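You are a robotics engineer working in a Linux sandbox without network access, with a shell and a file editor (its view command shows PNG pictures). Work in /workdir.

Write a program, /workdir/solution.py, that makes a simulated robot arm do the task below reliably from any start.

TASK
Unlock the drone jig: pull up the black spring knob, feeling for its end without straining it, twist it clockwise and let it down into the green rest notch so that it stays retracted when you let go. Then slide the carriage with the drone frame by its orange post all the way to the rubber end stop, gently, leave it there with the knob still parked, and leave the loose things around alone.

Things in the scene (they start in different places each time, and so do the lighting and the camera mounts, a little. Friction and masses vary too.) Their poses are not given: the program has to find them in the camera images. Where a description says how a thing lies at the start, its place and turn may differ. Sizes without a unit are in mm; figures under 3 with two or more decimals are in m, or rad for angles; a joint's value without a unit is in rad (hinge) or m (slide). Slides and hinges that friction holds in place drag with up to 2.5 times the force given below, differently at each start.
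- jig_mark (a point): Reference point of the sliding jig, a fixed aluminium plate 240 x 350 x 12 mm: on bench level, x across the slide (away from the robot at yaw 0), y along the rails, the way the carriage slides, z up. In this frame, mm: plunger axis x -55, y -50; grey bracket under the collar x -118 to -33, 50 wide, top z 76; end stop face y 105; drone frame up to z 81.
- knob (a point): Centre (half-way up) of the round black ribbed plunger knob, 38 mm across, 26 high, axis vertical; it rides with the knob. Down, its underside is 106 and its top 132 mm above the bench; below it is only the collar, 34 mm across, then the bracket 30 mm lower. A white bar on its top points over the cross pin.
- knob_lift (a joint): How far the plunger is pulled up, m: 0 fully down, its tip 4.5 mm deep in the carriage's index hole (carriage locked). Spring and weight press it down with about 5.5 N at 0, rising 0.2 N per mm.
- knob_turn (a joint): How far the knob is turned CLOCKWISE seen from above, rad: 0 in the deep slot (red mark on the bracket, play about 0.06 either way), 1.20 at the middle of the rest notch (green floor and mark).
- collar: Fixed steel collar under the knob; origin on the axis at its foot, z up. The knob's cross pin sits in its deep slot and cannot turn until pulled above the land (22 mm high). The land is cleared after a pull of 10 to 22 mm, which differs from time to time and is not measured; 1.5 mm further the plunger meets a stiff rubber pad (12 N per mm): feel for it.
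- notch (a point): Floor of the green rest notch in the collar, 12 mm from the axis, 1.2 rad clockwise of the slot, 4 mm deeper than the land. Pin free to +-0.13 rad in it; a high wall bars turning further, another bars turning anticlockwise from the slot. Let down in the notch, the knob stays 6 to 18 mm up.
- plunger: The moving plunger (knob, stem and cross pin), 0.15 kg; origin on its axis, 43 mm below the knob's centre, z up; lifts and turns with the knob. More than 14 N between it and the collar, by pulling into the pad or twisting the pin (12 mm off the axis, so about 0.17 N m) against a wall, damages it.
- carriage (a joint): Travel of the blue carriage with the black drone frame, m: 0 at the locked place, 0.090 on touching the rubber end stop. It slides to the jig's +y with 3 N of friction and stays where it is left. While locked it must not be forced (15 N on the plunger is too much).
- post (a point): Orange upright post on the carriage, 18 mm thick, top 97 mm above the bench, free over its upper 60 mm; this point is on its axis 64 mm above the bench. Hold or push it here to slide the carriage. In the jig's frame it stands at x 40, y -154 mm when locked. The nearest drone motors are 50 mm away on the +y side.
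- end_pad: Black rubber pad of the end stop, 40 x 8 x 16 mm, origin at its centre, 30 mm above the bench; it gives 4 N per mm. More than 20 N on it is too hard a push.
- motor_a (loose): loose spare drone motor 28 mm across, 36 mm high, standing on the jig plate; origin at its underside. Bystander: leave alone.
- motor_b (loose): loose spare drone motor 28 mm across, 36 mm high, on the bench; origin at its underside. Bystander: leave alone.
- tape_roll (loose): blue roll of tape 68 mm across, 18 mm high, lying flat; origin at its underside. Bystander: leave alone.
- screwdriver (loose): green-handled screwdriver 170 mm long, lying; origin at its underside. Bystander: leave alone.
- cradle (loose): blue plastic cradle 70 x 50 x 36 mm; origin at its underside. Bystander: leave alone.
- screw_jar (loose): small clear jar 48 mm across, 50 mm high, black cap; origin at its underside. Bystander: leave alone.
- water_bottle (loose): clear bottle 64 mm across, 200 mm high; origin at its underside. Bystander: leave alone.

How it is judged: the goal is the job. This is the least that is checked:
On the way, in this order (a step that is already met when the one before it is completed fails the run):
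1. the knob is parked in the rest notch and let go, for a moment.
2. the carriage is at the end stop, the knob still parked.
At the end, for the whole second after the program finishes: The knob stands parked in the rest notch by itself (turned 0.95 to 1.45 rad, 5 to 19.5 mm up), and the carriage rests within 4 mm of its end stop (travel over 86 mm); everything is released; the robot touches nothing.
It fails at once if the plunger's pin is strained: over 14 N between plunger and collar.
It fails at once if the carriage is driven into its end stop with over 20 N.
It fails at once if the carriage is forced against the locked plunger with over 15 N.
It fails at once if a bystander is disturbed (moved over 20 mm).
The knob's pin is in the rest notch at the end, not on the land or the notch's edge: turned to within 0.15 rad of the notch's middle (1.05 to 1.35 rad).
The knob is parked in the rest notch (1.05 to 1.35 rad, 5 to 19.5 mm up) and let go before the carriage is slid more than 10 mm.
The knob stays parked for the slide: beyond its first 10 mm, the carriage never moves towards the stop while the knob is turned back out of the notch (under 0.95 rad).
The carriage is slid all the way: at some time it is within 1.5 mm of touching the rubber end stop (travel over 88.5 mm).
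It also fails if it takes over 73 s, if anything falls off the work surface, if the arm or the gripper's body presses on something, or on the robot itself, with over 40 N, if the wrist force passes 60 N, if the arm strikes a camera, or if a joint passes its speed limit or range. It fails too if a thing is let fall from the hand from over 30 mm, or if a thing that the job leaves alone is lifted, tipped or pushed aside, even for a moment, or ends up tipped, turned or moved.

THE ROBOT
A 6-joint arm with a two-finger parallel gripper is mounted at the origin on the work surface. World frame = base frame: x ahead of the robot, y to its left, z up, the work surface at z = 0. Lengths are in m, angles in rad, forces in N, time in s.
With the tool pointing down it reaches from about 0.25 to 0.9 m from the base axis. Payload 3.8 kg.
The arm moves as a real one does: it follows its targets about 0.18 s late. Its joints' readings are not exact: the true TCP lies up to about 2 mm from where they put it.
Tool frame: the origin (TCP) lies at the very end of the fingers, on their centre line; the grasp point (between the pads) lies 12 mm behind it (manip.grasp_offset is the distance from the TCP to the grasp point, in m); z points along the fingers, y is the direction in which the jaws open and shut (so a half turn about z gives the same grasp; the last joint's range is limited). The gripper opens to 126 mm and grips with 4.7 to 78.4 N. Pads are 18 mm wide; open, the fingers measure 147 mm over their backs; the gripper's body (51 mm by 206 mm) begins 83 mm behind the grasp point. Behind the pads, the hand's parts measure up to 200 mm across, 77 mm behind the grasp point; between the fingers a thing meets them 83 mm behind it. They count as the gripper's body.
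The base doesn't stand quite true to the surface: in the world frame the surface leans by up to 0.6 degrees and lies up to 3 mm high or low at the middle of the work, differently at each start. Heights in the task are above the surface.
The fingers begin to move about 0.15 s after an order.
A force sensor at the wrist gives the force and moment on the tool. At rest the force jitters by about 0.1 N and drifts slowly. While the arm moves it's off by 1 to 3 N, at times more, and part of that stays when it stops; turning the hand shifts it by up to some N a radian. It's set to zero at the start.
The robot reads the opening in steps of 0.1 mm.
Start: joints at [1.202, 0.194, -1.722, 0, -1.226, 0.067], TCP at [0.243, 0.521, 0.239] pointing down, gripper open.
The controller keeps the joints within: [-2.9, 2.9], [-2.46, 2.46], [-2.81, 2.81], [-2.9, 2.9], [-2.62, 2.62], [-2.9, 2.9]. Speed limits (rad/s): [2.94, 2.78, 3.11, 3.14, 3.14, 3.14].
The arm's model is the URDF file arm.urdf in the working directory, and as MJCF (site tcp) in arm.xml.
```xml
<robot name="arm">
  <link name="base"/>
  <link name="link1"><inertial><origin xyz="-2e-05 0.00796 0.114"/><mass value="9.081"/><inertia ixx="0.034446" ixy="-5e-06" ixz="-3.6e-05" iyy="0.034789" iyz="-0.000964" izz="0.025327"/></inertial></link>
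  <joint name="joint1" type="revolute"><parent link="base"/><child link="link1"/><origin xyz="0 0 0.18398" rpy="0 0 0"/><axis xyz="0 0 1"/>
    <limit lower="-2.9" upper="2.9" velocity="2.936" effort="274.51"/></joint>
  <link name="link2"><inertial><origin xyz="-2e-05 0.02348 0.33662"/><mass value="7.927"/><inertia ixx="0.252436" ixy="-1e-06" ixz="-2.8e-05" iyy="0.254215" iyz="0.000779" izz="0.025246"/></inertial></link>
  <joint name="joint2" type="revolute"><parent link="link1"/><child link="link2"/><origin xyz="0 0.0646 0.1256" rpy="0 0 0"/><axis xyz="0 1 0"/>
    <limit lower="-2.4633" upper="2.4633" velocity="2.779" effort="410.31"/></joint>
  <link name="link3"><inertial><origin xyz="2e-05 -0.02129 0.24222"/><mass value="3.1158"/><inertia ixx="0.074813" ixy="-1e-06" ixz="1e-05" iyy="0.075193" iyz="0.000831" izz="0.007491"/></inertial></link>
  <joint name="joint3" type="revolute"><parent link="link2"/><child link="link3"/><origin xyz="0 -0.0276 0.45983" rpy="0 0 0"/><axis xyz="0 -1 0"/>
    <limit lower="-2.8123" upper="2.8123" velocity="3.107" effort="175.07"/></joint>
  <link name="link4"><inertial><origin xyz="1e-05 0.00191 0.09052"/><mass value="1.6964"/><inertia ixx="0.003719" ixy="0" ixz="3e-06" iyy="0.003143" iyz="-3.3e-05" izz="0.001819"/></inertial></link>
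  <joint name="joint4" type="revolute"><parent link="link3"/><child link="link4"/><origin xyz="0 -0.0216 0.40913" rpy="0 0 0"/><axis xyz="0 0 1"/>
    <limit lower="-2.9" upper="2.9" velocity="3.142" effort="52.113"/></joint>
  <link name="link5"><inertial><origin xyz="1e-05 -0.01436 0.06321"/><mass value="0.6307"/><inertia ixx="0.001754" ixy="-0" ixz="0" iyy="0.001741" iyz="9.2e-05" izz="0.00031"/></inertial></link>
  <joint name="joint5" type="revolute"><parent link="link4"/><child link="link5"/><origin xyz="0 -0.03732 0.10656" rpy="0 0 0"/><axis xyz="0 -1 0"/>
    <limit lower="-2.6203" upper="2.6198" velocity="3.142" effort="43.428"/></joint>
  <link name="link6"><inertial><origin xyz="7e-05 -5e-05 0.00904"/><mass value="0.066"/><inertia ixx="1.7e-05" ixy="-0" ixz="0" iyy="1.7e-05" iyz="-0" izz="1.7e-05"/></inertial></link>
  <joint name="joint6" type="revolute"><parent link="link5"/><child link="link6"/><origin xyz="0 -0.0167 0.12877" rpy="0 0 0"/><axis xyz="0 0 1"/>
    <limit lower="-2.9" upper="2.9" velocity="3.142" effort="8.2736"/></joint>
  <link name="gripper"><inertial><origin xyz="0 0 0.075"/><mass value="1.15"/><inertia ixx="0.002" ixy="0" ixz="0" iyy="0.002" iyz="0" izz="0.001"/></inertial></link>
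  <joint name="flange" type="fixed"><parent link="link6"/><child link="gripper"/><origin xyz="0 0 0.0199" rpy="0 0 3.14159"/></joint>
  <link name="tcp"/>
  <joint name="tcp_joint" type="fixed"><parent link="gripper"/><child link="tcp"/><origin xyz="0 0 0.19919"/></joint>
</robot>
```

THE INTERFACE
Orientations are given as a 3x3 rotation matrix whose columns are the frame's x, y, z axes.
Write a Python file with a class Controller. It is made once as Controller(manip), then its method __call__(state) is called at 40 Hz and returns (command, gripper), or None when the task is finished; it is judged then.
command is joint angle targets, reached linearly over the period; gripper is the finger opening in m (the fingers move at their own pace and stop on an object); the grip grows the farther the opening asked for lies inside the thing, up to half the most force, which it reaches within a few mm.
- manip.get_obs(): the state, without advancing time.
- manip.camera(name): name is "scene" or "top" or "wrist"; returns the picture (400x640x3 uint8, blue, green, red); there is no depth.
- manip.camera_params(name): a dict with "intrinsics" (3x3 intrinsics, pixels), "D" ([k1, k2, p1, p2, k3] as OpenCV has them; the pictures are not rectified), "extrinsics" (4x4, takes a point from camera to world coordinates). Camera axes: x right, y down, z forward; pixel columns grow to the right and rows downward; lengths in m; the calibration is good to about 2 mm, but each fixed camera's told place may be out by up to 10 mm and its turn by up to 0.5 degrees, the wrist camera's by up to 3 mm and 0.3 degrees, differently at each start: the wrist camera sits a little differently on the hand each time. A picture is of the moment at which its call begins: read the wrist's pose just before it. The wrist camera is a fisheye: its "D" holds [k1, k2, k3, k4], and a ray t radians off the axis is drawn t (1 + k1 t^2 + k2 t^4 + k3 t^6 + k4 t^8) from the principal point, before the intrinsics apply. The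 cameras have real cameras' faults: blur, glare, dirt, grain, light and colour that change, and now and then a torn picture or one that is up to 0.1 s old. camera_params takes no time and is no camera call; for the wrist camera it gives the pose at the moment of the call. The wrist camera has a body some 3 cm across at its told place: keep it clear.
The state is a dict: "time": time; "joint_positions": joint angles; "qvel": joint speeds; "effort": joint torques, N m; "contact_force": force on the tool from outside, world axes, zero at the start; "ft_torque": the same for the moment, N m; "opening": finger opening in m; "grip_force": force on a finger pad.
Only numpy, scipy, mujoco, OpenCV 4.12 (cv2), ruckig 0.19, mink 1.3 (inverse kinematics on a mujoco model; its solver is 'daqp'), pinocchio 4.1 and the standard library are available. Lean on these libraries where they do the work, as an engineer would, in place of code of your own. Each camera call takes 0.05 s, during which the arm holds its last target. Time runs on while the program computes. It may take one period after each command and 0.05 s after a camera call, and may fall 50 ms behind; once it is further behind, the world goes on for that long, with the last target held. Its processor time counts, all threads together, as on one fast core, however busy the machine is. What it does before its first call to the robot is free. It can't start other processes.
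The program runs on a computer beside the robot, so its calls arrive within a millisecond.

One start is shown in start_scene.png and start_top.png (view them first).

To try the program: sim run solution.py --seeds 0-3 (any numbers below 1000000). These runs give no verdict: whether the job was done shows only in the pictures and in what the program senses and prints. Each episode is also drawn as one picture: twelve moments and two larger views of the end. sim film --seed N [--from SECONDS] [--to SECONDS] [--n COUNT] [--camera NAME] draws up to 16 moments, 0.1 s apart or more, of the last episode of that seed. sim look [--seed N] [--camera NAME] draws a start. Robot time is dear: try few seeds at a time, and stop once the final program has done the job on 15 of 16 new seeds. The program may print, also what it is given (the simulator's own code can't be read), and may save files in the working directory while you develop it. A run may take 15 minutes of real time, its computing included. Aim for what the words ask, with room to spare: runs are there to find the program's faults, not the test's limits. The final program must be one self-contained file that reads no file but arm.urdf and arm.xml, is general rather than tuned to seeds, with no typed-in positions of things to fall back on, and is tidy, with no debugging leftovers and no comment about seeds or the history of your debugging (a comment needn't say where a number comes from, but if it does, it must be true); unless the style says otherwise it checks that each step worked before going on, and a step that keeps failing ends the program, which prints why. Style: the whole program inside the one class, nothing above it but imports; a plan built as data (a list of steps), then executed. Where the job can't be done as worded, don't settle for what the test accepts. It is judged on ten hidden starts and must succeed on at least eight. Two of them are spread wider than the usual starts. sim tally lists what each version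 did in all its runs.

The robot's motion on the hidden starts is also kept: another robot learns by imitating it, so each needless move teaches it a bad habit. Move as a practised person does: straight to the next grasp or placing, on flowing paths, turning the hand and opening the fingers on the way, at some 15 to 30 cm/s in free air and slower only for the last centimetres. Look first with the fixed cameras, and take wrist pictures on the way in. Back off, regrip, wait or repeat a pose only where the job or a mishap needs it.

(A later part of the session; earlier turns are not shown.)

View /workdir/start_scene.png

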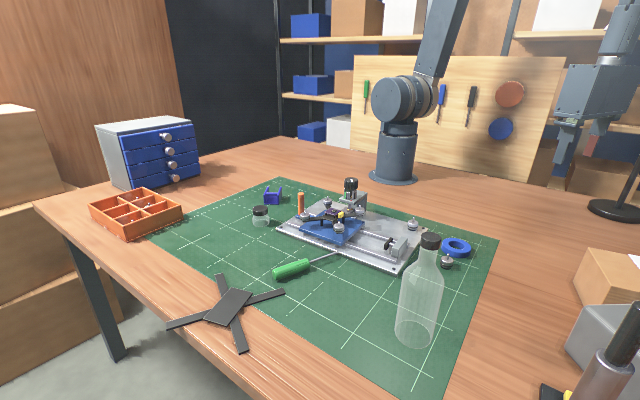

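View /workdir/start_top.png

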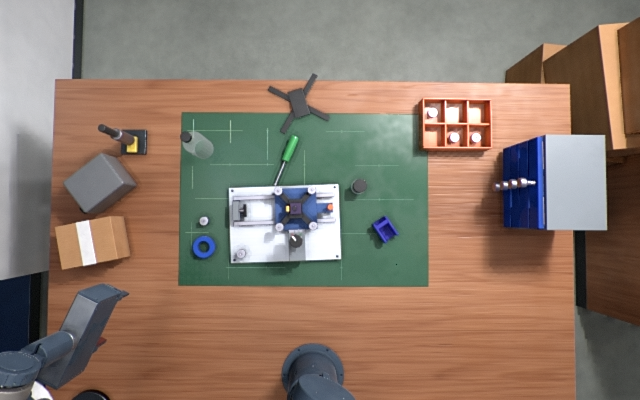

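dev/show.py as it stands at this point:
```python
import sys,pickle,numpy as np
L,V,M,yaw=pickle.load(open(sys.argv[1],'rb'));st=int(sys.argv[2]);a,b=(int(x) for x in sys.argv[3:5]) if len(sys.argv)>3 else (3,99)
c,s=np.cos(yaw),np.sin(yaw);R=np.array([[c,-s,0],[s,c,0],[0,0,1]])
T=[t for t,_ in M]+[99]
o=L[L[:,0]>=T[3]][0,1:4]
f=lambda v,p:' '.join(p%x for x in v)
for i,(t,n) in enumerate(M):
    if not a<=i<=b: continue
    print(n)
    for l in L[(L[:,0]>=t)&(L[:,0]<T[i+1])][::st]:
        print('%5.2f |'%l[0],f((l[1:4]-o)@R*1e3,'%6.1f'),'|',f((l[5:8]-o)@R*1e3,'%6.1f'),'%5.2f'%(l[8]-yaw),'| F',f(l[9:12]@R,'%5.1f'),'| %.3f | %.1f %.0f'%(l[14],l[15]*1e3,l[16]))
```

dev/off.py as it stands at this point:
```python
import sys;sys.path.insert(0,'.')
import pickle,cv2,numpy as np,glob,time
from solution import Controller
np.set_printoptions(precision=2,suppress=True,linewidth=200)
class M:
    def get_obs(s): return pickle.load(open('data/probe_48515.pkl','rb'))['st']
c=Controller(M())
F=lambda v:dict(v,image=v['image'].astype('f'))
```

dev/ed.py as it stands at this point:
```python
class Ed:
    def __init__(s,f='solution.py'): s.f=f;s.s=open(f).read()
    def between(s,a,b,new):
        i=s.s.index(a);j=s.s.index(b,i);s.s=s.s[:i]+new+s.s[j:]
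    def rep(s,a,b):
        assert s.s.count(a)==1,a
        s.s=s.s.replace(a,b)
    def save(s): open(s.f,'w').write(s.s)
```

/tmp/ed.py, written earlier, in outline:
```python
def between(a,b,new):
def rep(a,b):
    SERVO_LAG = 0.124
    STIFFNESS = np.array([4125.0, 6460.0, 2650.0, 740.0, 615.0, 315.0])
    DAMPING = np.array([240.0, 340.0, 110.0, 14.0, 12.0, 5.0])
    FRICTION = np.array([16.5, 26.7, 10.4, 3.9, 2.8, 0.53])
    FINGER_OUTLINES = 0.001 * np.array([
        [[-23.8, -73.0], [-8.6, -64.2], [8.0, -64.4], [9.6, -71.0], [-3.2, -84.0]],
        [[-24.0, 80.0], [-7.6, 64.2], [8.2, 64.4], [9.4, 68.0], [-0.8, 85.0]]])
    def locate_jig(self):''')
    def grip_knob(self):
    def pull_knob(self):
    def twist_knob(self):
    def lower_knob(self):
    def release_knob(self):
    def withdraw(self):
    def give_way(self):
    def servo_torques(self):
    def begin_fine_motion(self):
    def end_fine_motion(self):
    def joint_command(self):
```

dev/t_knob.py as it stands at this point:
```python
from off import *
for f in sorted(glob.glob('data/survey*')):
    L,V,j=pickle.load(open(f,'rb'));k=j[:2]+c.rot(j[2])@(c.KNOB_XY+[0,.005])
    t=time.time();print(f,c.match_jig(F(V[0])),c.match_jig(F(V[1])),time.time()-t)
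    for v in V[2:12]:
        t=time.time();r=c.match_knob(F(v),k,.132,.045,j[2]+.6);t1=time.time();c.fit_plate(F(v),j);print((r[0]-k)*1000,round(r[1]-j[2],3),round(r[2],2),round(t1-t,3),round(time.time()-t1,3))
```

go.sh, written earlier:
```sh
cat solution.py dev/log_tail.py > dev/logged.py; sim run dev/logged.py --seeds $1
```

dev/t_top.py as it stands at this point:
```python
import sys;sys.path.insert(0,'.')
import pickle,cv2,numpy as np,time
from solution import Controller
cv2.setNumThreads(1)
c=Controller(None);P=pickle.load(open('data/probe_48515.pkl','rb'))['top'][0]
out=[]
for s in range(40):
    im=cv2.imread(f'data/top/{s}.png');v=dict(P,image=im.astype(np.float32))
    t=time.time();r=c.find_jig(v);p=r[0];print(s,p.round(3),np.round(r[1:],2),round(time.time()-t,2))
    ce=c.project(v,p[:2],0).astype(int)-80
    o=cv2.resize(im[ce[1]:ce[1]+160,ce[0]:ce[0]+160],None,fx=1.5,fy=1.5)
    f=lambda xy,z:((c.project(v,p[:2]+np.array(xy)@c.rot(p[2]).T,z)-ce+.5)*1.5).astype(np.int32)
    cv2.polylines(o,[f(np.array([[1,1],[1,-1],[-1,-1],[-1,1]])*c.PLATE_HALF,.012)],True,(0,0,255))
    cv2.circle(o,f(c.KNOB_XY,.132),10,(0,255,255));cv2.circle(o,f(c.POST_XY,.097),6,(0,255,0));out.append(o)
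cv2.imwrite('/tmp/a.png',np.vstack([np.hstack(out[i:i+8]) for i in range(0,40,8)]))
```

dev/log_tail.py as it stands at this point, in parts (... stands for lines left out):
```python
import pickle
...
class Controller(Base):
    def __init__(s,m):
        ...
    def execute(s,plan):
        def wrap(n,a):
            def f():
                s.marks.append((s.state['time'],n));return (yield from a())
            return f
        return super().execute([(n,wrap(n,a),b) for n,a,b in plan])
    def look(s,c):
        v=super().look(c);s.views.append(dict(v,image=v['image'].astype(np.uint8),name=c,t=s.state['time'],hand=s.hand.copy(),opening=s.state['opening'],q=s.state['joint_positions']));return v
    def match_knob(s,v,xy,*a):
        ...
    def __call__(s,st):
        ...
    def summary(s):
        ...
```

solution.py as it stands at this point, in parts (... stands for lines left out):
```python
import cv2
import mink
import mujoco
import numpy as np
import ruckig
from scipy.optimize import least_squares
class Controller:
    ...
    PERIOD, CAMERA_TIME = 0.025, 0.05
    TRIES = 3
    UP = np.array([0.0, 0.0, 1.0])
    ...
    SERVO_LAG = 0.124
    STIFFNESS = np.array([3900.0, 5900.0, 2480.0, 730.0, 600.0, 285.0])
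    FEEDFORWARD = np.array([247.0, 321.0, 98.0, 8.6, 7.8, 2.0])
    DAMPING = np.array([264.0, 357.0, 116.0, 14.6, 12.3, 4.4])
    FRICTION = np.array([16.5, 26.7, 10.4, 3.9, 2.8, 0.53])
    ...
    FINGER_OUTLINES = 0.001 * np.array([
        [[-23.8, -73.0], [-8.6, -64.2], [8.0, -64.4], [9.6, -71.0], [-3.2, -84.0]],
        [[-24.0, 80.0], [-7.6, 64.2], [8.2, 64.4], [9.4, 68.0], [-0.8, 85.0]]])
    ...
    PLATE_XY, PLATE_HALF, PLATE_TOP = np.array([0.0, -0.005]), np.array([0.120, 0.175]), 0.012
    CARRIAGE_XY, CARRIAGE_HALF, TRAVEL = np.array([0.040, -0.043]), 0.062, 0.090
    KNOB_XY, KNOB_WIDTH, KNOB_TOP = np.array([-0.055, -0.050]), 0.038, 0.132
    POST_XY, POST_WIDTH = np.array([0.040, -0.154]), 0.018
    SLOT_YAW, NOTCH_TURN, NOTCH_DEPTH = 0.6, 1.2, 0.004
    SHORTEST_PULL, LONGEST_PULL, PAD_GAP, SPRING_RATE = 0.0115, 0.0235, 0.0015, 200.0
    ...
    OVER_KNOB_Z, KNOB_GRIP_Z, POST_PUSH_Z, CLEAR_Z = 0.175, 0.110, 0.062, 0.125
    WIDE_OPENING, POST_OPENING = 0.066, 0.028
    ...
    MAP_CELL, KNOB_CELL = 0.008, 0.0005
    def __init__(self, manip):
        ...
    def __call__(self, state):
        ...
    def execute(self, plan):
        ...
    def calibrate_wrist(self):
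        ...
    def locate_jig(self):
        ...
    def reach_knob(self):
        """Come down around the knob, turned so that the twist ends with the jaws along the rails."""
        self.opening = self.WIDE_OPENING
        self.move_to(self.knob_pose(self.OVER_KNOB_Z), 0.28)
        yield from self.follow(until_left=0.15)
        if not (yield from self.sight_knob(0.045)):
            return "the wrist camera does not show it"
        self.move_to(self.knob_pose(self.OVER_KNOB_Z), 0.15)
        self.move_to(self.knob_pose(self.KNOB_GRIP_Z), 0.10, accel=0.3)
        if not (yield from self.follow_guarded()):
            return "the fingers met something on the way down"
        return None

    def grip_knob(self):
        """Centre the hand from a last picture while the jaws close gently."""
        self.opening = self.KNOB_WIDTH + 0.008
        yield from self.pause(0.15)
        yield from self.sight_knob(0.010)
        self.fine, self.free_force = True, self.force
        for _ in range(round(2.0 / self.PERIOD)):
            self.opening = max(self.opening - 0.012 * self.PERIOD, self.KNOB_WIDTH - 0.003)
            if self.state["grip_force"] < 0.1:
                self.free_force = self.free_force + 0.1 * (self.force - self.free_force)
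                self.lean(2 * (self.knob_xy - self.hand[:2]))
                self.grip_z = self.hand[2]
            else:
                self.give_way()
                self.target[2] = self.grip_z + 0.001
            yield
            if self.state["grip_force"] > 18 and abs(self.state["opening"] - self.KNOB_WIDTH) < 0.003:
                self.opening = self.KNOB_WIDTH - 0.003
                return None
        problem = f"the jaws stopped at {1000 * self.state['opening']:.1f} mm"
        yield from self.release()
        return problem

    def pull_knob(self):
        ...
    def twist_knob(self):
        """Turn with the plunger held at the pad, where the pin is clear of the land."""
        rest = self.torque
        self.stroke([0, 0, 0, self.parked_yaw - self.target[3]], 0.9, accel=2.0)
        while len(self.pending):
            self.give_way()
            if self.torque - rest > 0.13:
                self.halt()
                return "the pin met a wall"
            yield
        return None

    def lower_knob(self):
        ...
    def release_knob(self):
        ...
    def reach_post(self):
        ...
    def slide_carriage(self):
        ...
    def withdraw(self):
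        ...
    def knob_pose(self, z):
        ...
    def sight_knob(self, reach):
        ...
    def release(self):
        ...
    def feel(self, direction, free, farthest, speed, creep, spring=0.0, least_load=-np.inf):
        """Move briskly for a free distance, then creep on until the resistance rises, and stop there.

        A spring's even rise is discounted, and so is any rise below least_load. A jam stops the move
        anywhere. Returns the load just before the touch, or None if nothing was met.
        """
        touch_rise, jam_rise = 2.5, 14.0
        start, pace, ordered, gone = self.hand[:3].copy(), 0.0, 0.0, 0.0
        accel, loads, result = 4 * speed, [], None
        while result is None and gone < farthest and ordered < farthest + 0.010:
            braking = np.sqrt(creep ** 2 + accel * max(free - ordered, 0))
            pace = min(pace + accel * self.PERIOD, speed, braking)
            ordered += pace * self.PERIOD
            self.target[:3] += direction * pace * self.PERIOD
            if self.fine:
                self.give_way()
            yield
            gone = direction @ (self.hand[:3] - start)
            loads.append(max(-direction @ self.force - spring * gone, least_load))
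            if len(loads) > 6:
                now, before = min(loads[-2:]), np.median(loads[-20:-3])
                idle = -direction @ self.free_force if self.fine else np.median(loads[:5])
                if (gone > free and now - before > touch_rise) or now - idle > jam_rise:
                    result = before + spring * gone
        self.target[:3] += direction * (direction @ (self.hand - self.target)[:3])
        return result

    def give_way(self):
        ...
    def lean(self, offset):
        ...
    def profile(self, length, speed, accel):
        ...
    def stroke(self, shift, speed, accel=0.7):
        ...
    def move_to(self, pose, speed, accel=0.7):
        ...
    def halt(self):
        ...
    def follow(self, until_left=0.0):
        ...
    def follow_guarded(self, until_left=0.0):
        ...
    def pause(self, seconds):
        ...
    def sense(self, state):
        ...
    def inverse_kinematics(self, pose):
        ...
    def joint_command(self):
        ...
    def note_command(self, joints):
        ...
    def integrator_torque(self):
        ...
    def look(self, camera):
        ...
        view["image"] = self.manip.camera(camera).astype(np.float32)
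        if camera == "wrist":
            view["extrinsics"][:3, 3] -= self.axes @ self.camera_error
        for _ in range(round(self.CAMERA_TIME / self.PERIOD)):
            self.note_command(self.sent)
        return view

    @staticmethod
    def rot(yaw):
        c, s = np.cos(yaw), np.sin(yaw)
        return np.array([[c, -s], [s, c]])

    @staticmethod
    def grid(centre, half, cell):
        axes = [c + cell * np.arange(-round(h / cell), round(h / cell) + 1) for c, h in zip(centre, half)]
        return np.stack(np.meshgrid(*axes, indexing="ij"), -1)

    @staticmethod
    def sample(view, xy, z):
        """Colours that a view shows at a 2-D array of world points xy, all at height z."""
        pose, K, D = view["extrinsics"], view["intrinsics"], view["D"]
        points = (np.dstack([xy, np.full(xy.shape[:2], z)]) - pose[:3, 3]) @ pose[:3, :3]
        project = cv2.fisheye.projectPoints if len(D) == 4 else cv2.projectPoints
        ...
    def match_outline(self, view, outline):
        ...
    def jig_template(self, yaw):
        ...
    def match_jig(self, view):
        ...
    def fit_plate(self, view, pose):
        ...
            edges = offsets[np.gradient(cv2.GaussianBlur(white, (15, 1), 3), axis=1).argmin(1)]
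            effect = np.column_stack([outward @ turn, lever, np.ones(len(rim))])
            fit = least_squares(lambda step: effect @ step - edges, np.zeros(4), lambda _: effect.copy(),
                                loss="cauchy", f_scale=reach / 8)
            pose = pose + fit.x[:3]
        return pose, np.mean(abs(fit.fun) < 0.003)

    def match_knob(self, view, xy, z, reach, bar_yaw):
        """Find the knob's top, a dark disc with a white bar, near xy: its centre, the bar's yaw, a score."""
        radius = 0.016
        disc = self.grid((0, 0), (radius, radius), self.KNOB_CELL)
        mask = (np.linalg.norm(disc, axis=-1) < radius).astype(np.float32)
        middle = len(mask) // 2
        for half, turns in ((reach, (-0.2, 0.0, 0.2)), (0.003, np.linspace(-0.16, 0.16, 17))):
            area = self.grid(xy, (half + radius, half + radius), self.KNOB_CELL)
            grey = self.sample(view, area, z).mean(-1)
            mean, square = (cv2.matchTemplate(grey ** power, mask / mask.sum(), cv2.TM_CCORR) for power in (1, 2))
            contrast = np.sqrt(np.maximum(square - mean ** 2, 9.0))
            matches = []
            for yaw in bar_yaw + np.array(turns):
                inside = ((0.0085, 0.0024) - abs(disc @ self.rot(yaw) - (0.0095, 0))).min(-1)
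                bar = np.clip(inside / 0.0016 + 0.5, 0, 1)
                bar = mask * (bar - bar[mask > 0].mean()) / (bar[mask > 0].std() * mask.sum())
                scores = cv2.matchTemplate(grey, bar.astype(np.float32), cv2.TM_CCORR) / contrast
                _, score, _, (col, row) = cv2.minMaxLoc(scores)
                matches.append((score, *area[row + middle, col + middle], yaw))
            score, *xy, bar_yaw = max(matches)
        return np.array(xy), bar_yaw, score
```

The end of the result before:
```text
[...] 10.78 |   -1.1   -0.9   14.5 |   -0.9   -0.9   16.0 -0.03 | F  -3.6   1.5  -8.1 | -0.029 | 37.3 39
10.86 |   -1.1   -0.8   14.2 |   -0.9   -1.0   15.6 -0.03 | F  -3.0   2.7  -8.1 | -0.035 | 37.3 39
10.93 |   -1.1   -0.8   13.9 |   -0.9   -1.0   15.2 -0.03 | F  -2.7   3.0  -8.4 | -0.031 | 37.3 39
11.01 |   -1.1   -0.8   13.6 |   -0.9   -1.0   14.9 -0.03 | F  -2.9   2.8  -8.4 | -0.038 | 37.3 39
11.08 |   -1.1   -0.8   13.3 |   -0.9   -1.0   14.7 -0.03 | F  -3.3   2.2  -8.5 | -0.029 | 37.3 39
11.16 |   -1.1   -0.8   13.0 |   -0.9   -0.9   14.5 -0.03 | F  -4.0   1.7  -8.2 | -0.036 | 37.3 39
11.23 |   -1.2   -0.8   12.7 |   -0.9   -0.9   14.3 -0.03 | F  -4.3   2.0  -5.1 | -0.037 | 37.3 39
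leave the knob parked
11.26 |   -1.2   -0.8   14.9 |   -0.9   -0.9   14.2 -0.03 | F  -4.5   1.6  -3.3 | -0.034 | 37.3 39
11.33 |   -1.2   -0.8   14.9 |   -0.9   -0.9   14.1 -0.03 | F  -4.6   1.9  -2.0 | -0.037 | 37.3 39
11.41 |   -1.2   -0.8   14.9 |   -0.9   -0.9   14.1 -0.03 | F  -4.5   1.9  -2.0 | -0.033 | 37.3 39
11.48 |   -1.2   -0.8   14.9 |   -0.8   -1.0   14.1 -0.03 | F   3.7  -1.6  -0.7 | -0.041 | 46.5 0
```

```bash
cd /workdir; python dev/show.py data/run_46443.pkl 3 5 5;  python dev/show.py data/run_46443.pkl 2 9 10 | sed -n '1,18p;46,62p'; python dev/show.py data/run_47286.pkl 2 3 4 | head -28
cat > dev/views.py <<'E'
from off import *
I=[]
for f in sys.argv[1:]:
    L,V,M,y=pickle.load(open(f,'rb'));W=[v for v in V if v['name']=='wrist'];I.append(np.hstack([W[i]['image'] for i in (1,2,-1)]))
cv2.imwrite('/tmp/a.png',np.vstack(I))
E
python dev/views.py data/run_46443.pkl data/run_47286.pkl
```

View /tmp/a.png

View /workdir/pics/film_12_11.png

```text
twist the knob
 7.40 |    0.6    0.2   12.9 |    0.6   -0.1   13.9  1.20 | F   0.3   5.6 -12.2 | -0.011 | 37.3 39
 7.47 |    0.7    0.2   12.9 |    0.6   -0.1   14.1  1.20 | F   0.8   5.7 -13.1 | -0.010 | 37.3 39
 7.55 |    0.7    0.2   12.9 |    0.6   -0.1   13.9  1.20 | F   0.6   5.4 -10.9 | 0.004 | 37.3 39
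 7.62 |    0.6    0.1   12.9 |    0.7   -0.1   13.4  1.20 | F  -2.4   3.0  -7.7 | 0.014 | 37.3 39
 7.70 |    0.5    0.1   12.9 |    0.7   -0.0   13.2  1.19 | F  -4.7   0.6  -7.6 | 0.006 | 37.3 39
 7.78 |    0.5   -0.0   12.9 |    0.8    0.0   13.1  1.17 | F  -4.3  -1.2  -7.5 | 0.013 | 37.3 39
 7.85 |    0.7   -0.0   12.9 |    0.8   -0.0   13.0  1.14 | F  -0.6  -0.4  -8.2 | 0.029 | 37.3 39
 7.92 |    0.8   -0.1   12.9 |    0.8   -0.0   13.0  1.11 | F   1.4  -2.5  -8.0 | 0.037 | 37.3 39
 8.00 |    1.0   -0.2   12.9 |    0.8   -0.0   13.0  1.06 | F   4.4  -4.5  -7.7 | 0.055 | 37.3 39
 8.07 |    1.3   -0.4   12.9 |    0.9   -0.1   13.1  1.00 | F   8.0  -7.5  -8.3 | 0.071 | 37.3 39
 8.15 |    1.6   -0.7   12.9 |    1.0   -0.1   13.1  0.94 | F  11.9  -9.9  -8.3 | 0.100 | 37.3 39
 8.22 |    1.8   -0.7   12.9 |    1.1   -0.3   13.1  0.87 | F   8.9  -5.9  -7.8 | 0.073 | 37.3 39
 8.30 |    1.8   -0.6   12.9 |    1.3   -0.4   13.1  0.81 | F   6.6  -2.6  -8.1 | 0.058 | 37.3 39
 8.38 |    1.9   -0.7   12.9 |    1.4   -0.5   13.1  0.74 | F   8.7  -5.4  -8.1 | 0.076 | 37.3 39
 8.45 |    2.1   -1.0   12.9 |    1.4   -0.6   13.1  0.67 | F  11.0  -7.6  -8.2 | 0.092 | 37.3 39
 8.53 |    2.2   -1.1   12.9 |    1.6   -0.7   13.1  0.61 | F   9.9  -6.0  -8.5 | 0.085 | 37.3 39
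 8.60 |    2.3   -1.1   12.9 |    1.7   -0.9   13.1  0.54 | F   7.9  -3.8  -7.9 | 0.054 | 37.3 39
 8.68 |    2.3   -1.2   12.9 |    1.8   -1.1   13.1  0.47 | F   7.6  -4.0  -7.6 | 0.066 | 37.3 39
 8.75 |    2.4   -1.4   12.9 |    1.8   -1.2   13.1  0.41 | F   8.7  -6.4  -7.8 | 0.074 | 37.3 39
 8.82 |    2.5   -1.7   12.9 |    1.9   -1.3   13.1  0.34 | F   9.2  -7.7  -7.6 | 0.078 | 37.3 39
 8.90 |    2.5   -1.8   12.9 |    2.0   -1.5   13.1  0.27 | F   7.2  -6.4  -7.7 | 0.077 | 37.3 39
 8.97 |    2.5   -1.9   12.9 |    2.1   -1.6   13.1  0.21 | F   4.9  -5.3  -7.8 | 0.060 | 37.3 39
 9.05 |    2.5   -2.0   12.9 |    2.1   -1.7   13.1  0.16 | F   4.7  -6.5  -7.4 | 0.064 | 37.3 39
 9.12 |    2.5   -2.3   12.9 |    2.1   -1.8   13.0  0.11 | F   5.5  -8.8  -7.6 | 0.071 | 37.3 39
 9.20 |    2.5   -2.4   12.9 |    2.2   -1.9   13.0  0.07 | F   4.3  -7.7  -7.5 | 0.063 | 37.3 39
 9.28 |    2.5   -2.4   12.9 |    2.2   -2.0   13.0  0.05 | F   2.2  -6.2  -7.7 | 0.054 | 37.3 39
slide the carriage
13.18 |   97.2 -105.9  -48.0 |   96.2 -106.1  -42.3  0.00 | F  -1.1   0.3  -0.1 | 0.007 | 47.0 0
13.22 |   97.2 -104.9  -48.0 |   96.3 -106.1  -44.9  0.00 | F  -1.4   0.1  -0.3 | 0.010 | 47.0 0
13.28 |   97.2 -103.1  -48.0 |   96.4 -106.0  -46.5  0.00 | F  -1.3   0.2   0.1 | 0.006 | 47.0 0
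13.32 |   97.2 -100.5  -48.0 |   96.7 -105.9  -47.3  0.00 | F  -1.1   0.6  -0.3 | 0.010 | 47.0 0
13.38 |   97.2  -97.1  -48.0 |   97.0 -105.7  -47.6  0.00 | F  -1.1   0.4  -0.0 | 0.007 | 42.2 0
13.43 |   97.2  -93.1  -48.0 |   97.1 -105.7  -47.9 -0.00 | F  -0.8   0.3   0.1 | 0.006 | 33.9 0
13.47 |   97.2  -89.1  -48.0 |   96.7 -105.1  -48.4 -0.00 | F  -0.9  -0.3   0.2 | 0.010 | 30.0 0
13.53 |   97.2  -85.1  -48.0 |   95.7 -103.4  -49.1 -0.01 | F  -1.0  -0.6   0.6 | 0.004 | 28.7 0
13.57 |   97.2  -81.1  -48.0 |   94.8 -100.6  -49.7 -0.01 | F   2.6 -12.5   5.2 | 0.080 | 28.3 5
13.62 |   97.2  -77.1  -48.0 |   94.8  -96.6  -49.8 -0.01 | F  -3.0  -6.4   4.4 | -0.013 | 28.2 3
13.68 |   97.2  -73.1  -48.0 |   95.0  -92.2  -49.8 -0.00 | F  -5.4  -5.4   1.2 | -0.046 | 28.0 3
13.72 |   97.2  -69.1  -48.0 |   95.1  -87.9  -49.9 -0.00 | F  -4.9  -5.8   2.8 | -0.041 | 28.0 3
13.78 |   97.2  -65.1  -48.0 |   95.3  -83.7  -49.9 -0.00 | F  -5.3  -5.4   2.8 | -0.038 | 28.0 3
13.82 |   97.2  -61.1  -48.0 |   95.4  -79.5  -50.0 -0.00 | F  -5.6  -5.7   2.4 | -0.038 | 28.0 3
13.88 |   97.2  -57.1  -48.0 |   95.6  -75.4  -50.0 -0.00 | F  -4.9  -5.1   2.1 | -0.039 | 28.0 3
13.93 |   97.2  -53.1  -48.0 |   95.8  -71.4  -50.0 -0.00 | F  -5.4  -5.4   2.1 | -0.033 | 28.0 3
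13.97 |   97.2  -49.1  -48.0 |   96.0  -67.3  -50.1 -0.00 | F  -4.8  -5.4   1.8 | -0.043 | 28.0 3
15.38 |   97.2   -9.4  -48.0 |   96.3  -12.9  -50.2 -0.00 | F  -4.8  -4.4   1.1 | -0.035 | 28.0 2
15.43 |   97.2   -9.1  -48.0 |   96.3  -12.5  -50.2 -0.00 | F  -4.9  -4.4   1.3 | -0.043 | 28.0 2
15.47 |   97.2   -8.7  -48.0 |   96.3  -12.2  -50.2 -0.00 | F  -4.9  -4.7   1.3 | -0.037 | 28.0 2
15.53 |   97.2   -8.4  -48.0 |   96.3  -11.8  -50.2 -0.00 | F  -5.1  -4.4   1.3 | -0.032 | 28.0 2
15.57 |   97.2   -8.0  -48.0 |   96.3  -11.5  -50.2 -0.00 | F  -4.9  -4.5   1.3 | -0.035 | 28.0 2
15.62 |   97.2   -7.7  -48.0 |   96.3  -11.1  -50.2 -0.00 | F  -4.7  -4.3   1.4 | -0.035 | 28.0 3
15.68 |   97.2   -7.3  -48.0 |   96.2  -10.8  -50.2 -0.00 | F  -4.1  -5.7   1.6 | -0.017 | 28.0 3
15.72 |   97.2   -7.0  -48.0 |   96.2  -10.5  -50.2 -0.00 | F  -3.5  -6.6   2.1 | -0.021 | 28.0 4
withdraw
15.78 |   97.2  -10.3  -48.0 |   96.2  -10.3  -50.2 -0.00 | F  -3.1  -7.9   2.0 | -0.005 | 28.0 4
15.82 |   97.2  -10.3  -48.0 |   96.2  -10.0  -50.2 -0.00 | F  -3.0  -8.7   2.5 | -0.008 | 28.0 5
15.88 |   97.2  -10.3  -47.6 |   96.2  -10.0  -50.2 -0.00 | F  -3.0  -8.4   2.3 | -0.000 | 28.0 4
15.93 |   97.2  -10.3  -46.3 |   96.2  -10.0  -50.2 -0.00 | F  -3.1  -8.3   2.4 | -0.007 | 28.2 4
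15.97 |   97.2  -10.3  -43.3 |   96.4   -9.7  -50.0 -0.00 | F  -0.8   0.8   0.5 | -0.000 | 33.0 0
16.02 |   97.2  -10.3  -38.7 |   96.4   -9.7  -50.1 -0.00 | F  -0.7   0.9   0.6 | 0.008 | 42.0 0
16.07 |   97.2  -10.3  -32.4 |   96.1  -10.0  -50.0 -0.00 | F  -1.0   0.6   0.1 | 0.015 | 52.5 0
16.12 |   97.2  -10.3  -24.8 |   95.0  -10.7  -49.0  0.00 | F  -1.1   0.5  -1.1 | 0.008 | 61.1 0
grip the knob
 3.76 |    0.0    0.0    0.0 |   -0.2   -0.0    2.6  1.20 | F  -0.7  -0.7  -0.7 | 0.002 | 66.1 0
 3.81 |    0.0    0.0    0.0 |   -0.1    0.0    1.5  1.20 | F  -0.9  -0.9  -0.5 | 0.006 | 66.1 0
 3.86 |    0.0    0.0    0.0 |   -0.0    0.1    0.8  1.20 | F  -0.9  -0.8  -0.3 | -0.002 | 66.1 0
 3.91 |   -0.3   -0.8    0.0 |    0.1    0.2    0.6  1.20 | F  -0.9  -1.0   0.1 | 0.005 | 66.1 0
 4.01 |   -0.7   -1.7    0.0 |    0.2    0.3    0.5  1.20 | F  -0.9  -0.8   0.0 | 0.003 | 52.6 0
 4.06 |   -0.9   -2.1    0.0 |    0.1    0.2    0.4  1.20 | F  -0.6  -0.6   0.2 | 0.004 | 48.3 0
 4.11 |   -0.7   -2.0    0.0 |   -0.4   -0.3    0.1  1.20 | F  -0.6  -0.5  -0.4 | 0.007 | 46.8 0
 4.16 |   -0.3   -1.6    0.0 |   -1.0   -0.8    0.0  1.20 | F  -0.8  -1.0   0.0 | -0.002 | 45.9 0
 4.21 |    0.1   -1.2    0.0 |   -1.3   -1.3    0.2  1.20 | F  -0.8  -1.1  -0.2 | -0.002 | 45.3 0
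 4.26 |    0.2   -0.9    0.0 |   -1.1   -1.4    0.3  1.20 | F  -0.2  -0.9  -0.1 | 0.001 | 44.6 0
 4.31 |    0.2   -0.7    0.0 |   -1.0   -1.5    0.3  1.20 | F  -0.5  -0.9   0.1 | 0.005 | 44.0 0
 4.36 |    0.1   -0.7    0.0 |   -0.8   -1.3    0.3  1.20 | F  -0.9  -1.0  -0.0 | 0.001 | 43.5 0
 4.41 |   -0.2   -1.0    0.0 |   -0.2   -0.8    0.4  1.20 | F  -0.8  -1.0   0.2 | 0.001 | 42.9 0
 4.46 |   -0.7   -1.4    0.0 |    0.2   -0.3    0.6  1.20 | F  -0.4  -1.0   0.1 | -0.006 | 42.2 0
 4.51 |   -0.9   -1.6    0.0 |    0.2   -0.3    0.6  1.20 | F  -0.8  -1.3  -0.3 | -0.008 | 41.6 0
 4.56 |   -1.0   -1.7    0.0 |    0.3   -0.3    0.6  1.20 | F  -0.7  -1.0  -0.1 | -0.007 | 41.0 0
 4.61 |   -1.0   -1.7    0.0 |   -0.0   -0.5    0.4  1.20 | F  -0.4  -0.9  -0.0 | -0.009 | 40.5 0
 4.66 |   -0.6   -1.3    0.0 |   -0.6   -1.2    0.1  1.20 | F  -0.4  -1.1  -0.1 | -0.001 | 39.9 0
 4.71 |   -0.6   -1.3    0.9 |   -1.2   -1.7   -0.2  1.20 | F  -0.2  -1.4   0.1 | 0.009 | 39.2 0
 4.76 |   -0.7   -1.6    0.9 |   -1.1   -1.7   -0.2  1.20 | F   6.6  -4.0   1.1 | 0.003 | 38.6 4
 4.81 |   -0.4   -1.9    0.9 |   -1.0   -1.7   -0.1  1.20 | F  12.2  -6.8   0.3 | 0.001 | 38.2 7
 4.86 |   -0.0   -2.1    0.9 |   -0.9   -1.7   -0.1  1.20 | F  16.0  -9.6  -2.3 | 0.015 | 37.6 18
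pull the knob up
 4.88 |    0.1   -2.2    1.0 |   -0.9   -1.7   -0.1  1.20 | F  15.5 -10.4  -4.6 | 0.032 | 37.5 28
 4.93 |    0.1   -2.1    1.2 |   -0.8   -1.8   -0.1  1.20 | F   9.1  -4.1  -4.3 | 0.021 | 37.3 39
 4.98 |   -0.2   -1.9    1.5 |   -0.6   -2.0   -0.1  1.20 | F   1.9   3.3  -3.6 | 0.009 | 37.3 39
 5.03 |   -0.4   -1.7    2.0 |   -0.6   -2.0   -0.1  1.20 | F   0.2   5.5  -3.7 | -0.003 | 37.3 39
Exception ignored on flushing sys.stdout:
BrokenPipeError: [Errno 32] Broken pipe
```

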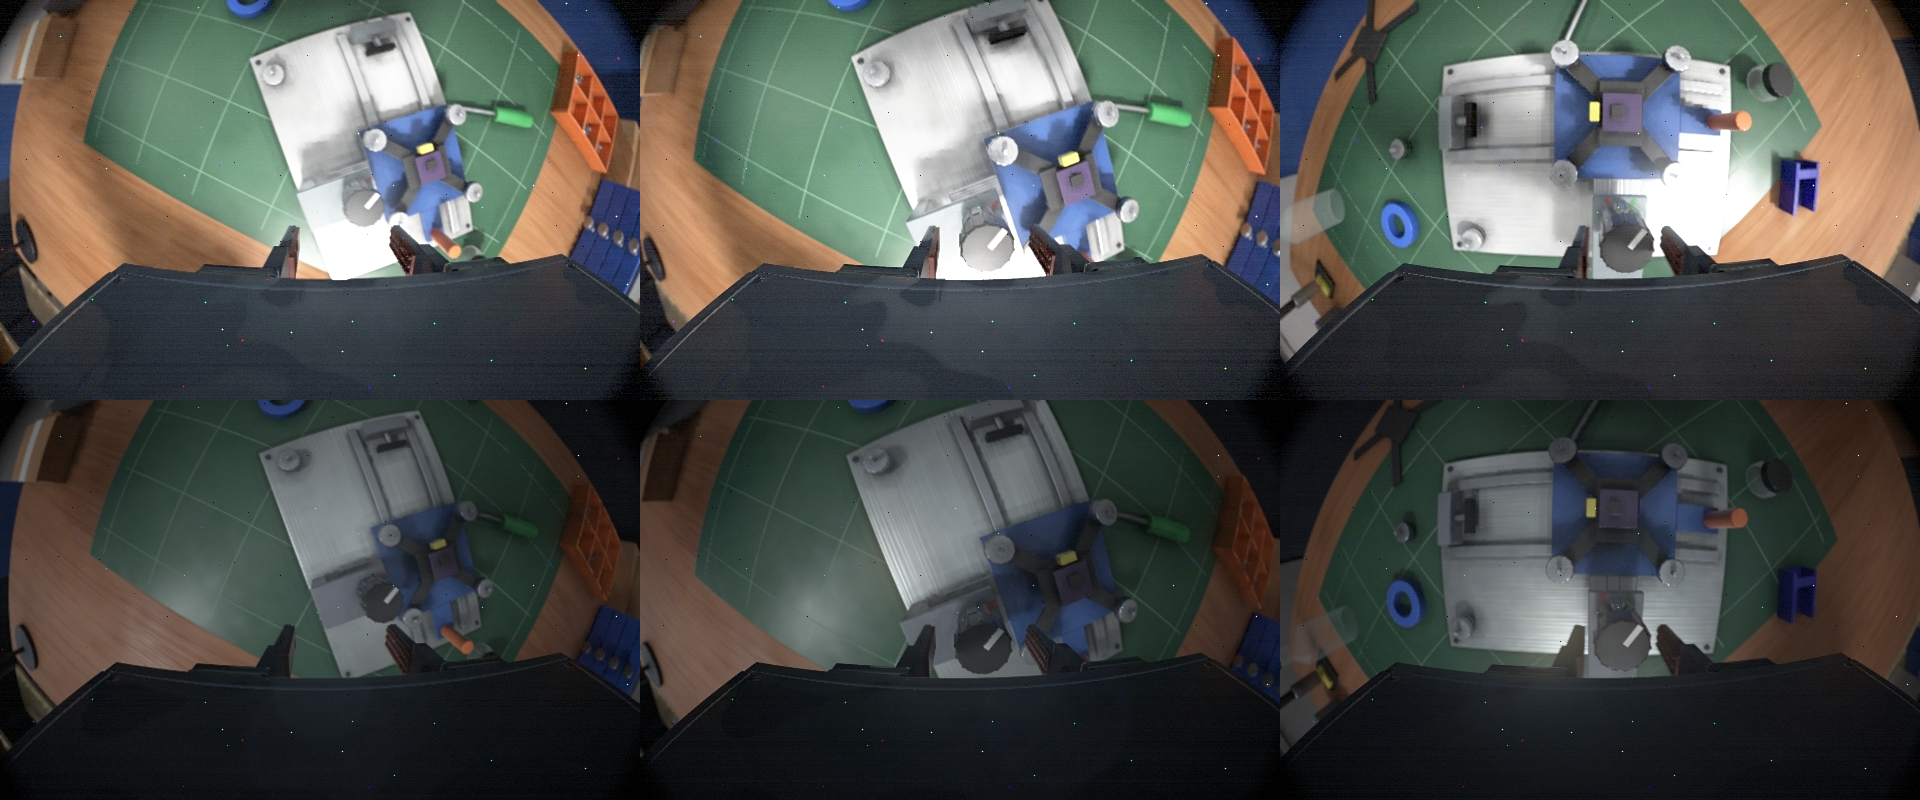

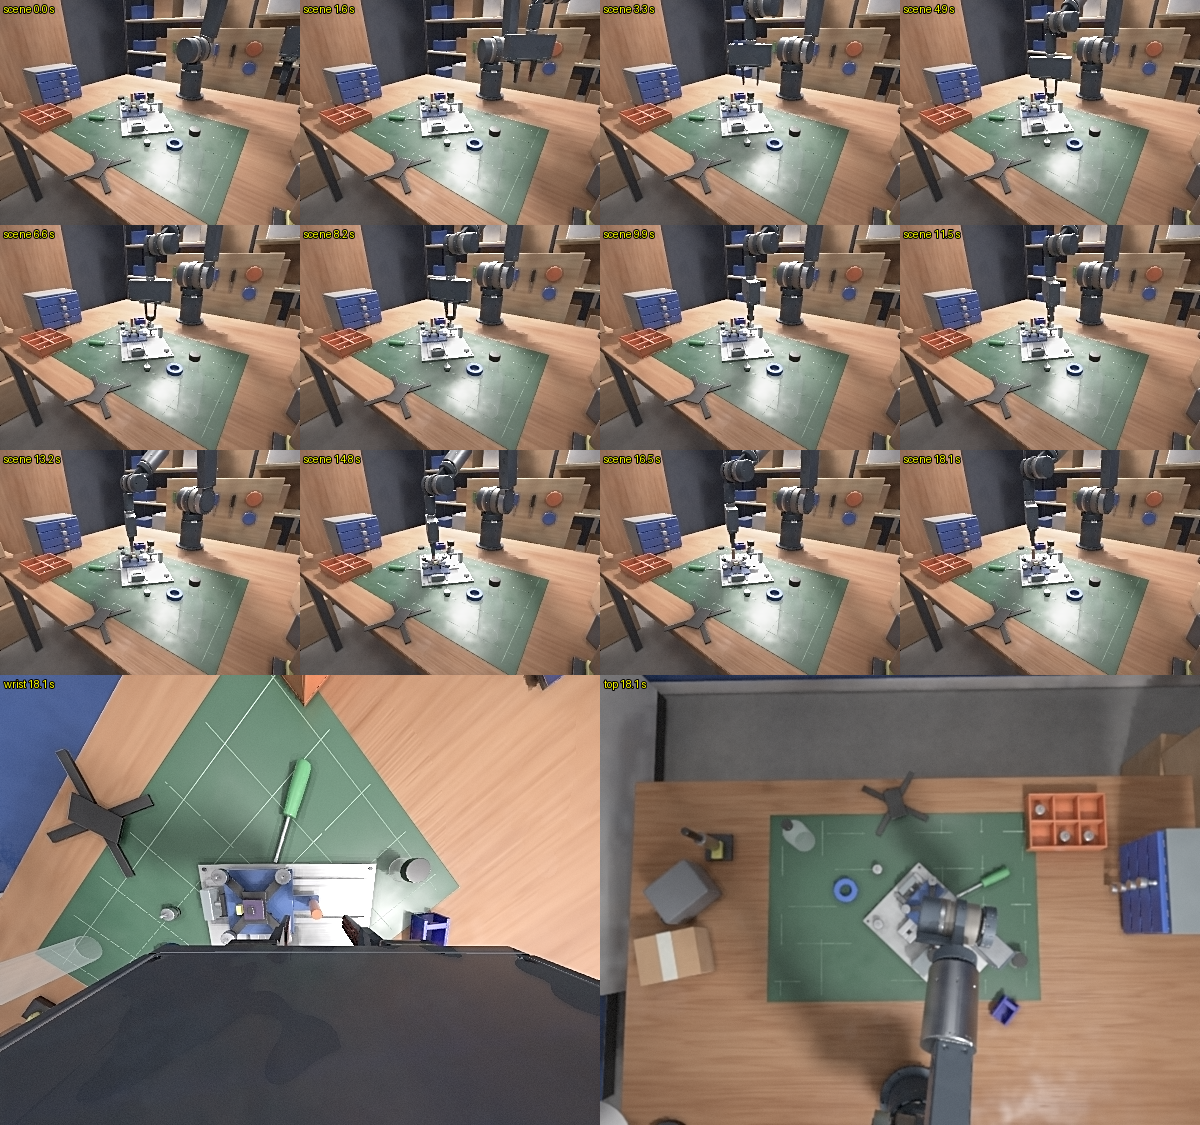

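```bash
cd /workdir; cat > /tmp/ed5.py <<'E'
import sys;sys.path.insert(0,'dev')
from ed import Ed
e=Ed()
e.rep("self.lean(2 * (self.knob_xy - self.hand[:2]))","self.lean(1.2 * (self.knob_xy - self.hand[:2]))")
e.rep("""            if self.torque - rest > 0.13:""","""            off_axis = 0.005 * np.linalg.norm((self.force - self.free_force)[:2])
            if self.torque - rest > 0.12 + off_axis:""")
e.rep("self.hand[:3].copy(), 0.0, 0.0, 0.0","self.hand[:3].copy(), creep, 0.0, 0.0")
e.rep("accel, loads, result = 4 * speed","accel, loads, result = 1.6 * speed")
e.rep("creep ** 2 + accel * max","creep ** 2 + 2 * accel * max")
e.rep("""        if not (yield from self.sight_knob(0.045)):
            return "the wrist camera does not show it"
""","""        if not (yield from self.sight_knob(0.045)):
            # Glare depends on where the camera is: swing it round the knob for another view.
            self.move_to([*self.knob_xy, self.OVER_KNOB_Z, self.jig_yaw], 0.28)
            yield from self.follow()
            if not (yield from self.sight_knob(0.045)):
                return "the wrist camera does not show it"
            self.move_to(self.knob_pose(self.OVER_KNOB_Z), 0.28)
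            yield from self.follow(until_left=0.15)
""")
e.s=e.s[:e.s.index("    def match_knob")]+'''    def match_knob(self, view, xy, z, reach, bar_yaw):
        """Find the knob's top, a plain disc with a white bar, near xy: its centre, the bar's yaw, a score.

        The score is the correlation within the disc once any even slope of brightness is taken out.
        """
        radius = 0.016
        disc = self.grid((0, 0), (radius, radius), self.KNOB_CELL)
        mask = (np.linalg.norm(disc, axis=-1) < radius).astype(float)
        shading = [shape / np.linalg.norm(shape) for shape in (mask, mask * disc[..., 0], mask * disc[..., 1])]
        middle = len(mask) // 2
        for half, turns in ((reach, (-0.2, 0.0, 0.2)), (0.003, np.linspace(-0.16, 0.16, 17))):
            area = self.grid(xy, (half + radius, half + radius), self.KNOB_CELL)
            grey = cv2.GaussianBlur(self.sample(view, area, z).mean(-1), (0, 0), 1)
            variation = self.correlate(grey ** 2, mask) - sum(self.correlate(grey, shape) ** 2 for shape in shading)
            contrast = np.sqrt(np.maximum(variation, 4 * mask.sum()))
            matches = []
            for yaw in bar_yaw + np.array(turns):
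                inside = ((0.0085, 0.0024) - abs(disc @ self.rot(yaw) - (0.0095, 0))).min(-1)
                bar = mask * np.clip(inside / 0.002 + 0.5, 0, 1)
                bar -= sum(shape * np.sum(bar * shape) for shape in shading)
                scores = self.correlate(grey, bar / np.linalg.norm(bar)) / contrast
                _, score, _, (col, row) = cv2.minMaxLoc(scores)
                matches.append((score, *area[row + middle, col + middle], yaw))
            score, *xy, bar_yaw = max(matches)
        return np.array(xy), bar_yaw, score
'''
e.rep("    @staticmethod\n    def sample","""    @staticmethod
    def correlate(picture, pattern):
        return cv2.matchTemplate(picture, pattern.astype(np.float32), cv2.TM_CCORR)

    @staticmethod
    def sample""")
e.save()
e=Ed('dev/log_tail.py')
e.rep("    def look(s,c):","""    def withdraw(s):
        return (yield from super().withdraw())
    def locate_jig(s):
        s.look('scene');return (yield from super().locate_jig())
    def look(s,c):""");e.save()
E
grep -q off_axis solution.py || python /tmp/ed5.py; python dev/t_knob.py | cut -c1-60
python - <<'E'
import sys;sys.path.insert(0,'dev')
from off import *
L,V,M,y=pickle.load(open('data/run_46443.pkl','rb'))
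for v in V[3:7]:print(c.match_knob(F(v),V[4]['hand'][:2],.132,.045,y+.6)[1:],(c.match_knob(F(v),V[4]['hand'][:2],.132,.045,y+.6)[0]-V[4]['hand'][:2])*1e3)
E
for s in 18 26 28 30 32 38; do sh dev/go.sh $s | grep -v -e drawn -e '1 run'; done
```

```text
data/survey_47286.pkl (array([ 0.54, -0.01, -0.73]), 0.52464
[ 21.  -25.5] 0.54 0.92 0.034 0.007
[ 19. -12.] 0.56 0.98 0.033 0.006
[ 18.5 -12. ] 0.56 0.99 0.023 0.006
[ 18.5 -12. ] 0.56 0.99 0.026 0.005
[ 18.  -12.5] 0.6 0.99 0.022 0.007
[ 18.  -12.5] 0.58 0.98 0.028 0.008
[ 19. -11.] 0.56 0.98 0.022 0.005
[ 18.5 -10.5] 0.6 0.99 0.024 0.006
[ 19.  -10.5] 0.58 0.98 0.022 0.004
[ 39. -29.] 0.96 0.5 0.022 0.006
data/survey_47520.pkl (array([0.51, 0.06, 0.1 ]), 0.65499389
[30. 43.] 0.96 0.42 0.023 0.005
[-2.   4.5] 0.56 0.96 0.023 0.006
[-1.5  3.5] 0.6 0.98 0.023 0.005
[-1.5  3.5] 0.58 0.99 0.022 0.005
[-2.   3.5] 0.58 0.99 0.022 0.005
[-2.5  3.5] 0.58 0.99 0.021 0.005
[-4.5  3.5] 0.58 0.99 0.021 0.005
[-4.5  3. ] 0.6 0.99 0.021 0.005
[-4.5  3. ] 0.6 0.98 0.021 0.005
[-46.5  -5. ] 0.24 0.52 0.021 0.006
data/survey_48515.pkl (array([ 0.49,  0.16, -0.52]), 0.54581
[ 4. -3.] 0.62 0.79 0.022 0.007
[ 3. -3.] 0.62 0.92 0.022 0.005
[ 3. -3.] 0.66 0.94 0.022 0.005
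[ 2.5 -3. ] 0.66 0.94 0.023 0.005
[ 2.5 -3.5] 0.66 0.98 0.022 0.005
[ 2.5 -4. ] 0.66 0.99 0.023 0.007
[-1.5 -0.5] 0.62 0.99 0.023 0.006
[-1.  -0.5] 0.64 0.98 0.023 0.006
[-1.   0.5] 0.66 0.86 0.022 0.006
[-44.  21.] 0.88 0.51 0.022 0.006
(np.float64(-0.2124086999345499), 0.9676895091857692) [0. 0.]
(np.float64(-0.23240869993454988), 0.9560011359945148) [0.  0.5]
(np.float64(-0.17240869993454988), 0.9160790989921004) [0. 0.]
(np.float64(-0.17240869993454988), 0.9102525148738371) [0. 0.]
seed 18: ran (19.13 s, 0.06 s of it while the program computed)
  peaks (forces smoothed over 0.04 s; joint_speed as a share of its limit): {'wrist_N': 15.08, 'joint_speed': 0.28}
  printed:
    knob t=3.13 z=0.179 [0.5 2.5] turn 0.000 score 0.94 yaw 0.252
    knob t=4.46 z=0.110 [-0.5  0. ] turn 0.000 score 0.91 yaw 0.256
    knob t=12.13 z=0.123 [0.  0.5] turn 1.220 score 0.99 yaw 0.257
    Done: the knob is parked and the carriage is at its end stop.
    data/run_47589.pkl [0.0, 0.0, 0.0, 4.3, 5.4, 8.4, 10.4, 11.9, 12.1, 14.1, 16.8] cam [-2.1  2.9] ['w', 's', 't', 'w', 'w', 'w']
    hang 9.4 | grip lat 6 Fz -3.2..0.2 z -0.0..2.3 | pull lat 8 Fz -12.2..-4.0 z 0.1..18.9 | twist lat 5 Fz -14.5..-8.2 z 17.6..19.1 tq 0.02 dxy 0.1 | let lat 5 Fz -8.9..-4.5 z 13.0..17.6 | leave lat 5 Fz -3.7..0.4 z 12.9..13.2 | post dF 2.0 | slide drag 6.3 peak 10.4 touch at 90.7
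seed 26: ran (17.88 s, 0.06 s of it while the program computed)
  peaks (forces smoothed over 0.04 s; joint_speed as a share of its limit): {'wrist_N': 15.81, 'joint_speed': 0.28}
  printed:
    knob t=2.73 z=0.177 [19.  1.] turn 0.000 score 0.94 yaw 0.122
    knob t=4.06 z=0.111 [-2.  5.] turn 0.000 score 0.96 yaw 0.131
    knob t=11.16 z=0.120 [-0.5  0. ] turn 1.180 score 0.98 yaw 0.131
    Done: the knob is parked and the carriage is at its end stop.
    data/run_49949.pkl [0.0, 0.0, 0.0, 3.9, 5.0, 7.4, 9.4, 10.9, 11.2, 13.1, 15.6] cam [-2.5  1.2] ['w', 's', 't', 'w', 'w', 'w']
    hang 8.9 | grip lat 10 Fz -5.8..0.4 z -0.3..2.3 | pull lat 6 Fz -12.0..-5.7 z 0.3..15.3 | twist lat 14 Fz -13.8..-8.0 z 14.4..15.4 tq 0.07 dxy 2.0 | let lat 13 Fz -8.7..-4.7 z 9.3..14.4 | leave lat 4 Fz -3.7..0.2 z 9.2..9.6 | post dF 1.8 | slide drag 3.3 peak 9.7 touch at 90.4
seed 28: ran (17.88 s, 0.06 s of it while the program computed)
  peaks (forces smoothed over 0.04 s; joint_speed as a share of its limit): {'wrist_N': 15.31, 'joint_speed': 0.29}
  printed:
    knob t=2.78 z=0.178 [12. -3.] turn 0.000 score 0.99 yaw -0.378
    knob t=4.11 z=0.111 [-1.  -0.5] turn -0.040 score 0.96 yaw -0.387
    knob t=11.23 z=0.120 [-1.  0.] turn 1.200 score 0.98 yaw -0.381
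    Done: the knob is parked and the carriage is at its end stop.
    data/run_48726.pkl [0.0, 0.0, 0.0, 4.0, 5.1, 7.6, 9.5, 11.0, 11.2, 13.1, 15.6] cam [2.3 0.5] ['w', 's', 't', 'w', 'w', 'w']
    hang 8.5 | grip lat 10 Fz -0.7..5.5 z -0.1..2.3 | pull lat 9 Fz -11.9..4.5 z -0.0..16.0 | twist lat 10 Fz -13.9..-8.6 z 15.1..16.1 tq 0.05 dxy 0.3 | let lat 10 Fz -9.1..-4.9 z 10.0..15.2 | leave lat 2 Fz -4.1..0.1 z 9.9..10.1 | post dF 2.2 | slide drag 3.9 peak 8.6 touch at 90.3
seed 30: ran (18.88 s, 0.06 s of it while the program computed)
  peaks (forces smoothed over 0.04 s; joint_speed as a share of its limit): {'wrist_N': 15.99, 'joint_speed': 0.28}
  printed:
    knob t=2.73 z=0.178 [18.   8.5] turn 0.020 score 0.98 yaw -0.658
    knob t=4.06 z=0.111 [-0.5  0. ] turn 0.040 score 0.96 yaw -0.663
    knob t=12.28 z=0.125 [-0.5  0. ] turn 1.200 score 0.98 yaw -0.659
    Done: the knob is parked and the carriage is at its end stop.
    data/run_46667.pkl [0.0, 0.0, 0.0, 3.9, 5.0, 8.5, 10.4, 12.0, 12.3, 14.2, 16.6] cam [-0.8  1.8] ['w', 's', 't', 'w', 'w', 'w']
    hang 9.9 | grip lat 14 Fz -2.7..0.2 z -0.0..2.5 | pull lat 15 Fz -12.8..-2.8 z 0.1..21.1 | twist lat 14 Fz -14.7..-8.8 z 20.2..21.2 tq 0.07 dxy 1.4 | let lat 11 Fz -9.5..-5.2 z 15.1..20.2 | leave lat 11 Fz -4.5..1.7 z 14.8..15.1 | post dF 1.7 | slide drag 3.9 peak 8.3 touch at 90.1
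seed 32: ran (18.44 s, 0.07 s of it while the program computed)
  peaks (forces smoothed over 0.04 s; joint_speed as a share of its limit): {'wrist_N': 16.64, 'joint_speed': 0.28}
  printed:
    knob t=2.14 z=0.178 [ 6. -8.] turn -0.020 score 0.98 yaw 0.126
    knob t=3.47 z=0.110 [ 0.  -0.5] turn -0.040 score 0.99 yaw 0.122
    knob t=11.27 z=0.124 [-1.  -0.5] turn 1.180 score 0.98 yaw 0.123
    Done: the knob is parked and the carriage is at its end stop.
    data/run_48476.pkl [0.0, 0.0, 0.0, 3.3, 4.4, 7.5, 9.5, 11.0, 11.3, 13.2, 16.1] cam [-0.1  1.6] ['w', 's', 't', 'w', 'w', 'w']
    hang 9.7 | grip lat 3 Fz -0.8..1.4 z -0.0..2.0 | pull lat 5 Fz -13.0..1.6 z -0.0..19.1 | twist lat 14 Fz -15.0..-9.0 z 17.9..19.3 tq 0.07 dxy 1.0 | let lat 11 Fz -9.8..-5.3 z 13.1..18.2 | leave lat 4 Fz -4.4..0.5 z 13.0..13.2 | post dF 1.9 | slide drag 7.2 peak 11.2 touch at 91.0
seed 38: ran (18.52 s, 0.05 s of it while the program computed)
  peaks (forces smoothed over 0.04 s; joint_speed as a share of its limit): {'wrist_N': 15.39, 'joint_speed': 0.29}
  printed:
    knob t=2.50 z=0.178 [-2.   5.5] turn 0.000 score 0.99 yaw 0.196
    knob t=3.83 z=0.110 [-1. -1.] turn -0.020 score 0.96 yaw 0.196
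    knob t=11.45 z=0.122 [0. 0.] turn 1.180 score 0.99 yaw 0.201
    Done: the knob is parked and the carriage is at its end stop.
    data/run_46675.pkl [0.0, 0.0, 0.0, 3.7, 4.8, 7.7, 9.7, 11.2, 11.4, 13.4, 16.2] cam [-1.9  2.8] ['w', 's', 't', 'w', 'w', 'w']
    hang 9.4 | grip lat 10 Fz -4.3..0.2 z -0.1..2.1 | pull lat 11 Fz -12.2..-5.0 z 0.1..18.3 | twist lat 13 Fz -13.9..-8.3 z 17.0..18.4 tq 0.06 dxy 0.8 | let lat 6 Fz -8.9..-5.1 z 12.3..17.3 | leave lat 6 Fz -4.1..0.3 z 12.2..12.3 | post dF 1.6 | slide drag 7.6 peak 11.8 touch at 89.8
```

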